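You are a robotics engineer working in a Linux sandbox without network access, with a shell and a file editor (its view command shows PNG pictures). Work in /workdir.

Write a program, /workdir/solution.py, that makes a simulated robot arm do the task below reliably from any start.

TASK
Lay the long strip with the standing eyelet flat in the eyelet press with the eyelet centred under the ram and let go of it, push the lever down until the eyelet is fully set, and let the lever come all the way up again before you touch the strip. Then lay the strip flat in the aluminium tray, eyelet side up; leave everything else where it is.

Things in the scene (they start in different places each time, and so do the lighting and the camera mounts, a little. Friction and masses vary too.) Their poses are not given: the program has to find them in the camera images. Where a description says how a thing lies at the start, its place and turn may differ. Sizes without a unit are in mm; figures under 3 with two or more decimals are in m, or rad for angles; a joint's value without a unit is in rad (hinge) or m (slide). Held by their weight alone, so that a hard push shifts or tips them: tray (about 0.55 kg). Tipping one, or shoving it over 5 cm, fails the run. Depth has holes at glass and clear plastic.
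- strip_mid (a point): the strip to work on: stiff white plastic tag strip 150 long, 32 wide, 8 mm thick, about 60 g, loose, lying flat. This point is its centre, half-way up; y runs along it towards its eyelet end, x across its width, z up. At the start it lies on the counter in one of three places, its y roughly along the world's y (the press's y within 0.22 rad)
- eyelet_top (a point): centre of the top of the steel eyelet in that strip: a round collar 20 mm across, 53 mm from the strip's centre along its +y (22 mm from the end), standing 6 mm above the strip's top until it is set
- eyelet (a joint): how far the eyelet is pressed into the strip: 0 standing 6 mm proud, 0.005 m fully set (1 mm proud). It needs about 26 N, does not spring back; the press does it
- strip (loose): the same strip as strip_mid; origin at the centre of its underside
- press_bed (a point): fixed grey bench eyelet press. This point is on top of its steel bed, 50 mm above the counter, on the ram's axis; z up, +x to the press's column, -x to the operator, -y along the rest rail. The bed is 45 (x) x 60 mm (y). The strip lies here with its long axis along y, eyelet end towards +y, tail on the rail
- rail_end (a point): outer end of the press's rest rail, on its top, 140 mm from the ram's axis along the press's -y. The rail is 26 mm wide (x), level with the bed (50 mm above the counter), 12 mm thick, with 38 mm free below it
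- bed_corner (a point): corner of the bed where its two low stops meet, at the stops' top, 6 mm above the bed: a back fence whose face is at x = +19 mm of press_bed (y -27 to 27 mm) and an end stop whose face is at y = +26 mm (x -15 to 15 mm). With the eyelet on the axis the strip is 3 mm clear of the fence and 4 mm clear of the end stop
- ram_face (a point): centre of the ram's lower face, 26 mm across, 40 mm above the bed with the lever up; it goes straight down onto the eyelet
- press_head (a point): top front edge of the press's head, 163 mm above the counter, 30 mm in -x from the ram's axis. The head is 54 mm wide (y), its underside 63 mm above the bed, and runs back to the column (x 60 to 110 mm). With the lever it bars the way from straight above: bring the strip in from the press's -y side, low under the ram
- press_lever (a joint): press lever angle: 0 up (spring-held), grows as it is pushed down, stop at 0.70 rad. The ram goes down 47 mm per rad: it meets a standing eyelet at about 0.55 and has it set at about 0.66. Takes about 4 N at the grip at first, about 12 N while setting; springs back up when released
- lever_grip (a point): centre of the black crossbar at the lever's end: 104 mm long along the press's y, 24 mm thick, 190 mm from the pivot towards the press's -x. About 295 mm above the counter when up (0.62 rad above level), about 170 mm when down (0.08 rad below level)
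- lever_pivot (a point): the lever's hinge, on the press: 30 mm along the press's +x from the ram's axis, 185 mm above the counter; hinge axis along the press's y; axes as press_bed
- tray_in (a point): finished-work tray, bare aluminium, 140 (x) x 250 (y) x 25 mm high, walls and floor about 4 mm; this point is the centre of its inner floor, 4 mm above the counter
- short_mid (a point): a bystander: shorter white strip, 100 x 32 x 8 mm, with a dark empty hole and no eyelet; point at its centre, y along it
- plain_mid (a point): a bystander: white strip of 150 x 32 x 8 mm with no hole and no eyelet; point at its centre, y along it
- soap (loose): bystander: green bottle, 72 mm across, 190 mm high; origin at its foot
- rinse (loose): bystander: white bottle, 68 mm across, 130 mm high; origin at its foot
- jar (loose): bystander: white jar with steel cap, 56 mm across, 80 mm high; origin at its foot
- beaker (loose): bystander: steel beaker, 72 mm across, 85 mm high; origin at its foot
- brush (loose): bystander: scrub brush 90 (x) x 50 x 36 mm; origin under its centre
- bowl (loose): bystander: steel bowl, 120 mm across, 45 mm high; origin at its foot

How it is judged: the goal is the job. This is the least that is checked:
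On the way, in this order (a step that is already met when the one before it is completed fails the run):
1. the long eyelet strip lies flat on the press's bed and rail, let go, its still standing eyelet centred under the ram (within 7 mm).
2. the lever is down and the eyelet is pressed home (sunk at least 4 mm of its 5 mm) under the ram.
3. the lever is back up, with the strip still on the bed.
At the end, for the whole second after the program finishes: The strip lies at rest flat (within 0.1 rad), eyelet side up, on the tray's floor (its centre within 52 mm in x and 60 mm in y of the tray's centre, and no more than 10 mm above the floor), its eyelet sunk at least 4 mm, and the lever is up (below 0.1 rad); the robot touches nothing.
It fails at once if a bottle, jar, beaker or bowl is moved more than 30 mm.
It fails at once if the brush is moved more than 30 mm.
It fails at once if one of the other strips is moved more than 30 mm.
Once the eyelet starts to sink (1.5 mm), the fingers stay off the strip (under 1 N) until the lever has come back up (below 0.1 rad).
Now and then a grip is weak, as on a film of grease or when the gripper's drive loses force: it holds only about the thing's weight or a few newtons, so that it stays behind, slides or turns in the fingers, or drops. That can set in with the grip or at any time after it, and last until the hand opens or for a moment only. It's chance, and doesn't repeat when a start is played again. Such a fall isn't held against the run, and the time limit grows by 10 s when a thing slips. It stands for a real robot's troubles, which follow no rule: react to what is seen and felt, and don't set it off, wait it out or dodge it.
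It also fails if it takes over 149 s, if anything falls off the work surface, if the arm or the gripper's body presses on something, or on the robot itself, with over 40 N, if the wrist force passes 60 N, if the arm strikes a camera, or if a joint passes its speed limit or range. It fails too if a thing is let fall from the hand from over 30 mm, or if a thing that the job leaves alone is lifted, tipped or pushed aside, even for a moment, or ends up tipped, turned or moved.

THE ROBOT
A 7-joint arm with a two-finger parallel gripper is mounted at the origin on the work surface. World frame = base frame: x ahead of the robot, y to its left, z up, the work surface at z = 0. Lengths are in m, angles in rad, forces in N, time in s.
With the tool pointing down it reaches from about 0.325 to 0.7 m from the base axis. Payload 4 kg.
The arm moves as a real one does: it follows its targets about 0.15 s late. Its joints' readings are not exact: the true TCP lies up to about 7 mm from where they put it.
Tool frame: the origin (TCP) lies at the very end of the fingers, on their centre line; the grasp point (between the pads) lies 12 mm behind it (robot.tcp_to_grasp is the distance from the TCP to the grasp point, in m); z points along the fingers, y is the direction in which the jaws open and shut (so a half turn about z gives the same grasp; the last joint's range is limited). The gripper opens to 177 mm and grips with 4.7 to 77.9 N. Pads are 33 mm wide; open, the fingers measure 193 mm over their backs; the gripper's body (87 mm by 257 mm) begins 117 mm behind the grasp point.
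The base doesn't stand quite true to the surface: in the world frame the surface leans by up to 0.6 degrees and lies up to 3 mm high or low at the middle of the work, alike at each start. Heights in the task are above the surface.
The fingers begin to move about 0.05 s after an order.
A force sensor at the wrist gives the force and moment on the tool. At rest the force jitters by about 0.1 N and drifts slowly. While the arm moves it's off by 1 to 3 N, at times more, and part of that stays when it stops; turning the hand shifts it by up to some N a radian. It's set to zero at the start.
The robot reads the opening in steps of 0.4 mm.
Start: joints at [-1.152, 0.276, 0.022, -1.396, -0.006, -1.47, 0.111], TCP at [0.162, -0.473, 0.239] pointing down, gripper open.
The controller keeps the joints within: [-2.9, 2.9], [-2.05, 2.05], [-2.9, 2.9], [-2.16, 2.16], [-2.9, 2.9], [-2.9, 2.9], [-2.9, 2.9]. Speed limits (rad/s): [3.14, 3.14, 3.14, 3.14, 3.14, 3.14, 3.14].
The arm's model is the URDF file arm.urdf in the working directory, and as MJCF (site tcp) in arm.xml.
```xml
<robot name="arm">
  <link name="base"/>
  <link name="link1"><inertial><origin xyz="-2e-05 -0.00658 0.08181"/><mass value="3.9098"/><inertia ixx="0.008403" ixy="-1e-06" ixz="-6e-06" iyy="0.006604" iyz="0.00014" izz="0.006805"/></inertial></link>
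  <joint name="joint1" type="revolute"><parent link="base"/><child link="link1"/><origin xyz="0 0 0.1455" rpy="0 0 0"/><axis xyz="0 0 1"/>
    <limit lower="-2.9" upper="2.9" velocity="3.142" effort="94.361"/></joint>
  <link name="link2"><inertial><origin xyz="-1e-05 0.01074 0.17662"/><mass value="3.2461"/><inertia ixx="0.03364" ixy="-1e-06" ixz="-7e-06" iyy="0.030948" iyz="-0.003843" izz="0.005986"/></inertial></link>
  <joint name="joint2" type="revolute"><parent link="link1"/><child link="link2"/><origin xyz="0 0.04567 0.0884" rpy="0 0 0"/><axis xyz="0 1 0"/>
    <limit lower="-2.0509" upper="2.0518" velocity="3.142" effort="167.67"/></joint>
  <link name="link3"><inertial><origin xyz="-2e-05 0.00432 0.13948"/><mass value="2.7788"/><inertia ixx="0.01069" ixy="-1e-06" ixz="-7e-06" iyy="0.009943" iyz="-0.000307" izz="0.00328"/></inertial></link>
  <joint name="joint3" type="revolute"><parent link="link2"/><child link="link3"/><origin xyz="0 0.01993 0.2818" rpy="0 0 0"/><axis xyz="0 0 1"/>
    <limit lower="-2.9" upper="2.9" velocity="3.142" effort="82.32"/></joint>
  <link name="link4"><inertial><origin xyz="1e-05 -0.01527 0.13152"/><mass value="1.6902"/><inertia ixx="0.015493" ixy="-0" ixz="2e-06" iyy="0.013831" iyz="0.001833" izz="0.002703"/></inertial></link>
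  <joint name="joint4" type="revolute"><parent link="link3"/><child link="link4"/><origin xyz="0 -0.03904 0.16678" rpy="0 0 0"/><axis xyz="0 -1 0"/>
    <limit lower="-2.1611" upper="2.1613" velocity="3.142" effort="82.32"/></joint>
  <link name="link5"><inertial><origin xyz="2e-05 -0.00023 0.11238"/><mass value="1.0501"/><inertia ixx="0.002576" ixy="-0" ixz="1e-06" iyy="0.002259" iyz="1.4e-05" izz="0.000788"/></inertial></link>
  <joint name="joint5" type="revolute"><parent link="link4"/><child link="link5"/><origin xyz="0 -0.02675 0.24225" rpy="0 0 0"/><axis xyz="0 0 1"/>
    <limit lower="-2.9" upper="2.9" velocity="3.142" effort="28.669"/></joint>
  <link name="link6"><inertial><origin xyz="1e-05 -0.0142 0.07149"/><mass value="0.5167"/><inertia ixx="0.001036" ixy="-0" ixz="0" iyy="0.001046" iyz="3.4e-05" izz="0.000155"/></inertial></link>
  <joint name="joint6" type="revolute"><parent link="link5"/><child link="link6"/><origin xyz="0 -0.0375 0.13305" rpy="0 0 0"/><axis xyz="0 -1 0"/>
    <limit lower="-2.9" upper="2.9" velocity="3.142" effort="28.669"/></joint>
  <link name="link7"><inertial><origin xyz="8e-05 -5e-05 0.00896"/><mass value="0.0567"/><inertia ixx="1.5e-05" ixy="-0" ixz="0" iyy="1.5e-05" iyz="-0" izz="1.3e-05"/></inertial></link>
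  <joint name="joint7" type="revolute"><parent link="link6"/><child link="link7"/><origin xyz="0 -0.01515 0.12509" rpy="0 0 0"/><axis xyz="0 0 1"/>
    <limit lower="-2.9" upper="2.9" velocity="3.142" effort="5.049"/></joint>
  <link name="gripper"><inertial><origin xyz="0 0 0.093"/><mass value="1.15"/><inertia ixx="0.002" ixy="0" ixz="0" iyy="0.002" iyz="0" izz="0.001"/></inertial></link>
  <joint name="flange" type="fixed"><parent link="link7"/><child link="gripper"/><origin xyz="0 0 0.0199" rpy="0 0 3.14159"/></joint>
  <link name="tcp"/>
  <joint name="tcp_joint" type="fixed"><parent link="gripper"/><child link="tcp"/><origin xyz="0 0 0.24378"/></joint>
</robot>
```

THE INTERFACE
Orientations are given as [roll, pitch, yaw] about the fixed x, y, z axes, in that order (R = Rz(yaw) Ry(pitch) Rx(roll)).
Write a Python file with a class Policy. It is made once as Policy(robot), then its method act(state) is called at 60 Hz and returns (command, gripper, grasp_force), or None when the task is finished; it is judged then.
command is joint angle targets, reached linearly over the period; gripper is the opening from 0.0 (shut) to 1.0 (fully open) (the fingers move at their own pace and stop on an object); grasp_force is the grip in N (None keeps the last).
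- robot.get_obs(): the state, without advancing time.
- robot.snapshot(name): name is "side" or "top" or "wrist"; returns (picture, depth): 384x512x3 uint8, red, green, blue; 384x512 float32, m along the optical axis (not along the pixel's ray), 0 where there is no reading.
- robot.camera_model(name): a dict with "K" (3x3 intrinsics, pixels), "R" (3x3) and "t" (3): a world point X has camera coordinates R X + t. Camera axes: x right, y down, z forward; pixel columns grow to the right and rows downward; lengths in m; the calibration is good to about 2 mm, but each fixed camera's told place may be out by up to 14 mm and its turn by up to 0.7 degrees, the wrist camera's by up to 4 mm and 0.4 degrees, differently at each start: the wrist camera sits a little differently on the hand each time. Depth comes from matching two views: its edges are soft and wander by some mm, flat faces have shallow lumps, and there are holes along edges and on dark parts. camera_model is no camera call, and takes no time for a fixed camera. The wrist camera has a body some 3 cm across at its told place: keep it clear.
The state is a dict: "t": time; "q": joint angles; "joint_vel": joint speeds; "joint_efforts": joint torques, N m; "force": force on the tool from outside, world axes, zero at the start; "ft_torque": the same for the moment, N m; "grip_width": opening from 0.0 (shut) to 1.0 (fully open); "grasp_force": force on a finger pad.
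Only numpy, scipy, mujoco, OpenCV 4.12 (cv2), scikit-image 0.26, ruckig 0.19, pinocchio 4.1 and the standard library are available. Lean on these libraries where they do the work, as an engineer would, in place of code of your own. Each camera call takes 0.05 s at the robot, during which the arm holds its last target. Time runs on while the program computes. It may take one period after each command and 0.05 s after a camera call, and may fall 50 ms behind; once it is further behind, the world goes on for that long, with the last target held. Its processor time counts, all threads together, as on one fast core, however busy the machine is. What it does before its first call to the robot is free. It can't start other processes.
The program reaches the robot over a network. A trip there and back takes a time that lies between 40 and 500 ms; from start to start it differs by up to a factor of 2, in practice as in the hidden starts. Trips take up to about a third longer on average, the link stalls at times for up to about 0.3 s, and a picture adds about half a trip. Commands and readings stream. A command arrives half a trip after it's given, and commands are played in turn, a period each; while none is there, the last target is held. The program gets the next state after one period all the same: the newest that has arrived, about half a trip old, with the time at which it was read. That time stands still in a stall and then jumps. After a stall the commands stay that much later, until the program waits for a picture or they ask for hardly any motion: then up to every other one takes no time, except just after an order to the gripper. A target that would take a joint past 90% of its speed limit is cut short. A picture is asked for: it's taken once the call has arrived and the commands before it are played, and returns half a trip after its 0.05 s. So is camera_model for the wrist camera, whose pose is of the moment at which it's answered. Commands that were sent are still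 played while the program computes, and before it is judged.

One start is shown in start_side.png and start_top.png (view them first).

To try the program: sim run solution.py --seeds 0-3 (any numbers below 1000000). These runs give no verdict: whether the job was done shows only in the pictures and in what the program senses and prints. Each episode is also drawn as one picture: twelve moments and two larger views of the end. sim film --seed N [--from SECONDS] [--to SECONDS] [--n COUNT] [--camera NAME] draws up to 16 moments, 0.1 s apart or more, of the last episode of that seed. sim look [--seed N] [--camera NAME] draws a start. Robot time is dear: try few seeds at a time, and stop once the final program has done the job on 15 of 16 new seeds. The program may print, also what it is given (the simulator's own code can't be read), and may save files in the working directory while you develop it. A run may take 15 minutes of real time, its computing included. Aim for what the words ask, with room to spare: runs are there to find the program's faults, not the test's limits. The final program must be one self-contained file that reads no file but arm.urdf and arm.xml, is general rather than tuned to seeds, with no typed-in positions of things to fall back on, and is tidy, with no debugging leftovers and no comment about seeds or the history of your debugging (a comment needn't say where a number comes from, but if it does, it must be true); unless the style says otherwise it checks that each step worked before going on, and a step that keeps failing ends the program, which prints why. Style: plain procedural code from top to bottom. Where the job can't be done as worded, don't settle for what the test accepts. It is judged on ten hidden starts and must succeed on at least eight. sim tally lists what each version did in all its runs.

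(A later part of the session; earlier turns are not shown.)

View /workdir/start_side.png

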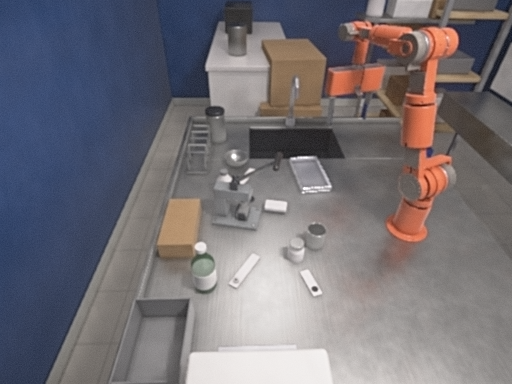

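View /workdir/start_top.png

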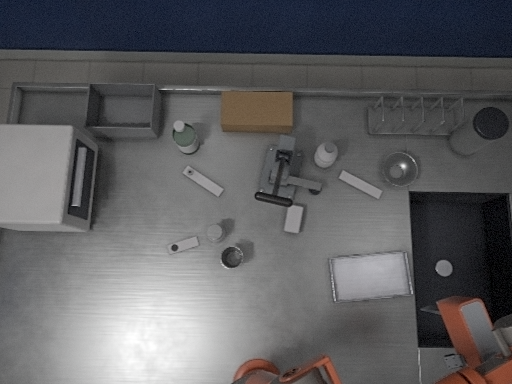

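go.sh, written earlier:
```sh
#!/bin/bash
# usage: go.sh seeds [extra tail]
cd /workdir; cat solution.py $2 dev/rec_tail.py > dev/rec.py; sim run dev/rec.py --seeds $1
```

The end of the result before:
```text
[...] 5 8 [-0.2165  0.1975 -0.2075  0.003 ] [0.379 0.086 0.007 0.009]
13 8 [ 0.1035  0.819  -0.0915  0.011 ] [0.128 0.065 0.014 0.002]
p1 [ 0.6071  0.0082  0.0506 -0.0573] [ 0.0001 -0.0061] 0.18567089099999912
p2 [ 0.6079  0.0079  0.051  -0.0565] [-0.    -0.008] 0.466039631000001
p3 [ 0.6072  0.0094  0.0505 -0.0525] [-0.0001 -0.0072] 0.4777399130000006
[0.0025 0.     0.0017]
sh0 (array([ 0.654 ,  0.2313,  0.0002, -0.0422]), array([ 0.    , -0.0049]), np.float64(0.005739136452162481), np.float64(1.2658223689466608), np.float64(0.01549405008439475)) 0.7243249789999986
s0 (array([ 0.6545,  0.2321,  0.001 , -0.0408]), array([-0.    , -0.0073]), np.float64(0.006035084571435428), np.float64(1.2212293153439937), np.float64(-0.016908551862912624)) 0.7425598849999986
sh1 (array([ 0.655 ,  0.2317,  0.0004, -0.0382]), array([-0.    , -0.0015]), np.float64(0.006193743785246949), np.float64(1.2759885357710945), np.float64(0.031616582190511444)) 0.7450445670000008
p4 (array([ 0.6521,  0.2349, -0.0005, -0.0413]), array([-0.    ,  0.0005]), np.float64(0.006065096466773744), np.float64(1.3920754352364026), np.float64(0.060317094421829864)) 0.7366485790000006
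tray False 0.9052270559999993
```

```bash
cd /workdir; cat > dev/touch.py <<'E'

_take=take; _n_take=[0]
def take(arm,strip,grip):
    _n_take[0]+=1
    if _n_take[0]==1:
        yield from move(arm, raised(strip @ grip.T, 0.004), 0.05)
        yield from catch_up(arm,0.2); f0=arm.state['force'][2]; A=hand(arm); out=[]
        for s in np.linspace(0,0.010,200):
            yield from follow(arm,[raised(A,-s)])
            out.append(((inv(strip)@forward(arm,arm.state['q']))[2,3]*1e3,arm.state['force'][2]-f0))
            if out[-1][1]>5: break
        print('touch',np.round(out[::-8][:12],1).tolist())
        yield from move(arm,raised(A,0.01))
    return (yield from _take(arm,strip,grip))
E
dev/go.sh 6 dev/touch.py; dev/go.sh 2 dev/touch.py
```

```text
seed 6: ran (114.99 s, 2.22 s of it while the program computed)
  peaks (forces smoothed over 0.04 s; joint_speed as a share of its limit): {'wrist_N': 19.24, 'joint_speed': 0.56}
  printed:
    [0.0-6.5] v2 measure_press [607.785   8.564  50.49   -0.056  -0.     -0.008] 
    [6.5-12.0] v3 find_strip [654.076 231.772   0.223  -0.042   0.     -0.003] 
    shift [ 0.    -0.057] 0.032 [ 0.   -0.06] 0.05
    [13.7-16.4] v4 hover [654.802 233.439   0.729  -0.039   0.     -0.007] [ 34.315 227.553 -47.931   0.017   0.      0.001]
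    touch [[2.2, 7.1], [2.3, 3.6], [2.3, 1.7], [2.4, 0.2], [2.7, -0.1], [3.2, 0.1], [3.6, 0.2], [3.9, 0.3], [4.3, -0.1], [4.7, 0.2], [4.9, -0.0], [5.0, 0.1]]
    [22.0-23.0] v4 close_jaws True (31.7, 39.7)
    [16.4-28.3] v4 slide [654.076 171.772   0.729  -0.042   0.     -0.003] 
    [28.3-33.0] v5 find_strip [655.835 172.084   0.343  -0.058   0.     -0.002] 
    [34.5-37.2] v6 hover [656.933 173.878   1.355  -0.058  -0.     -0.006] [ 39.788 168.203 -47.783  -0.001   0.      0.002]
    route 4 0.197 0.04
    [38.8-39.9] v6 close_jaws True (31.7, 41.2)
    [37.2-52.3] v7 carry None 
    [52.3-54.3] v8 hover [ 600.053 -109.32    51.715   -0.054   -0.      -0.006] [  -1.1   -118.138    0.274    0.002    0.       0.002]
    [55.8-56.8] v8 close_jaws True (31.7, 40.0)
    [54.3-61.0] v8 slide [604.809 -44.351  50.916  -0.056  -0.     -0.008] 
    [61.0-62.2] v9 hover [604.794 -43.181  51.826  -0.056  -0.     -0.006] [ -0.081 -51.84    0.919   0.001  -0.      0.002]
    [52.3-62.2] v9 slide_on_rail [604.794 -43.181  51.826  -0.056  -0.     -0.006] [ -0.081 -51.84    0.919   0.001  -0.      0.002]
    lever 0.68 9.6 13.3 [-1.3  0.6 12.7]
    lever 0.695 9.6 19.6 [-1.6  0.5 18.9]
    [62.2-82.2] v11 work_lever None 
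    [85.0-87.3] v12 hover [604.591 -44.092  51.351  -0.059   0.     -0.009] [ -0.232 -52.758   0.437  -0.003   0.     -0.001]
    [88.7-89.9] v12 close_jaws True (31.7, 40.0)
    [87.3-94.5] v12 slide [ 601.159 -109.246   51.439   -0.056   -0.      -0.008] 
    [94.5-95.7] v13 hover [ 601.045 -108.819   52.019   -0.061   -0.      -0.004] [  -0.137 -117.584    0.583   -0.005   -0.       0.004]
    [85.0-95.7] v13 slide_on_rail [ 601.045 -108.819   52.019   -0.061   -0.      -0.004] [  -0.137 -117.584    0.583   -0.005   -0.       0.004]
    the eyelet stands 0.9 mm proud
    [95.7-97.8] v14 hover [ 601.366 -109.216   52.152   -0.063    0.      -0.004] [   0.205 -117.964    0.713   -0.007   -0.       0.004]
    route 2 0.093 0.0
    [99.2-100.4] v14 close_jaws True (31.7, 40.0)
    [97.8-108.5] v15 carry None 
    [108.5-113.1] v16 find_strip [ 467.222 -358.523    6.108   -0.049    0.      -0.004] 
    done: the strip lies in the tray with its eyelet set
    saved 3
seed 6 drawn, picture: /workdir/pics/film_17_6.png
1 run
seed 2: ran (120.33 s, 2.23 s of it while the program computed)
  peaks (forces smoothed over 0.04 s; joint_speed as a share of its limit): {'wrist_N': 22.82, 'joint_speed': 0.57}
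  printed:
    [0.0-6.4] v2 measure_press [632.581  87.31   51.659  -0.183   0.     -0.006] 
    [6.4-11.8] v3 find_strip [632.194 279.293   2.459  -0.073  -0.     -0.006] 
    shift [0. 0.] 0.15 [0.   0.09] 0.03
    [14.7-17.4] v4 hover [630.905 281.102   2.346  -0.068   0.     -0.007] [-36.945 190.539 -48.167   0.115   0.001  -0.001]
    touch [[1.0, 5.0], [1.0, 2.2], [1.1, 0.4], [1.4, 0.1], [1.7, 0.0], [2.1, 0.1], [2.5, -0.0], [2.9, -0.3], [3.3, -0.2], [3.8, -0.2], [4.2, -0.3], [4.6, -0.1]]
    [23.2-24.2] v4 close_jaws True (149.2, 40.0)
    [17.4-29.9] v4 slide [632.194 369.293   2.346  -0.073  -0.     -0.006] 
    [29.9-36.3] v5 find_strip [633.546 366.573   2.683  -0.078   0.      0.005] 
    [38.0-40.6] v6 hover [632.746 367.981   1.937  -0.076  -0.     -0.004] [-50.958 276.3   -48.06    0.107   0.001   0.002]
    route 4 0.198 0.04
    [42.2-43.2] v6 close_jaws True (31.7, 40.8)
    [40.6-56.0] v7 carry None 
    [56.0-57.9] v8 hover [611.148 -28.546  52.615  -0.184   0.     -0.004] [   0.027 -117.825    0.247   -0.001   -0.       0.002]
    [59.4-60.4] v8 close_jaws True (31.7, 40.0)
    [57.9-64.7] v8 slide [622.928  35.198  51.978  -0.183   0.     -0.006] 
    [64.7-65.9] v9 hover [623.635  35.002  52.689  -0.186   0.     -0.004] [  0.731 -53.068   0.711  -0.003  -0.      0.002]
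    [56.0-65.9] v9 slide_on_rail [623.635  35.002  52.689  -0.186   0.     -0.004] [  0.731 -53.068   0.711  -0.003  -0.      0.002]
    lever 0.68 9.4 9.4 [ 0.5 -0.5  9.2]
    lever 0.695 9.4 15.4 [-0.3 -0.5 15.2]
    lever 0.71 9.4 22.9 [-2.7 -0.4 22.6]
    [65.9-88.0] v11 work_lever None 
    [90.8-93.1] v12 hover [623.31   34.826  52.235  -0.184   0.     -0.005] [  0.443 -53.298   0.255  -0.     -0.      0.001]
    [94.5-95.6] v12 close_jaws True (31.7, 40.0)
    [93.1-99.8] v12 slide [611.09  -28.714  52.369  -0.183   0.     -0.006] 
    [99.8-100.9] v13 hover [611.401 -28.711  52.976  -0.184   0.     -0.002] [   0.306 -117.944    0.608   -0.001   -0.       0.004]
    [90.8-100.9] v13 slide_on_rail [611.401 -28.711  52.976  -0.184   0.     -0.002] [   0.306 -117.944    0.608   -0.001   -0.       0.004]
    the eyelet stands 0.9 mm proud
    [100.9-102.9] v14 hover [611.335 -28.988  52.88   -0.184  -0.     -0.002] [   0.292 -118.228    0.509   -0.001   -0.       0.004]
    route 2 0.094 0.0
    [104.4-105.4] v14 close_jaws True (31.7, 40.0)
    [102.9-113.8] v15 carry None 
    [113.8-118.4] v16 find_strip [ 364.088 -361.107    7.985   -0.122    0.       0.001] 
    done: the strip lies in the tray with its eyelet set
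    saved 4
seed 2 drawn, picture: /workdir/pics/film_18_2.png
1 run
```

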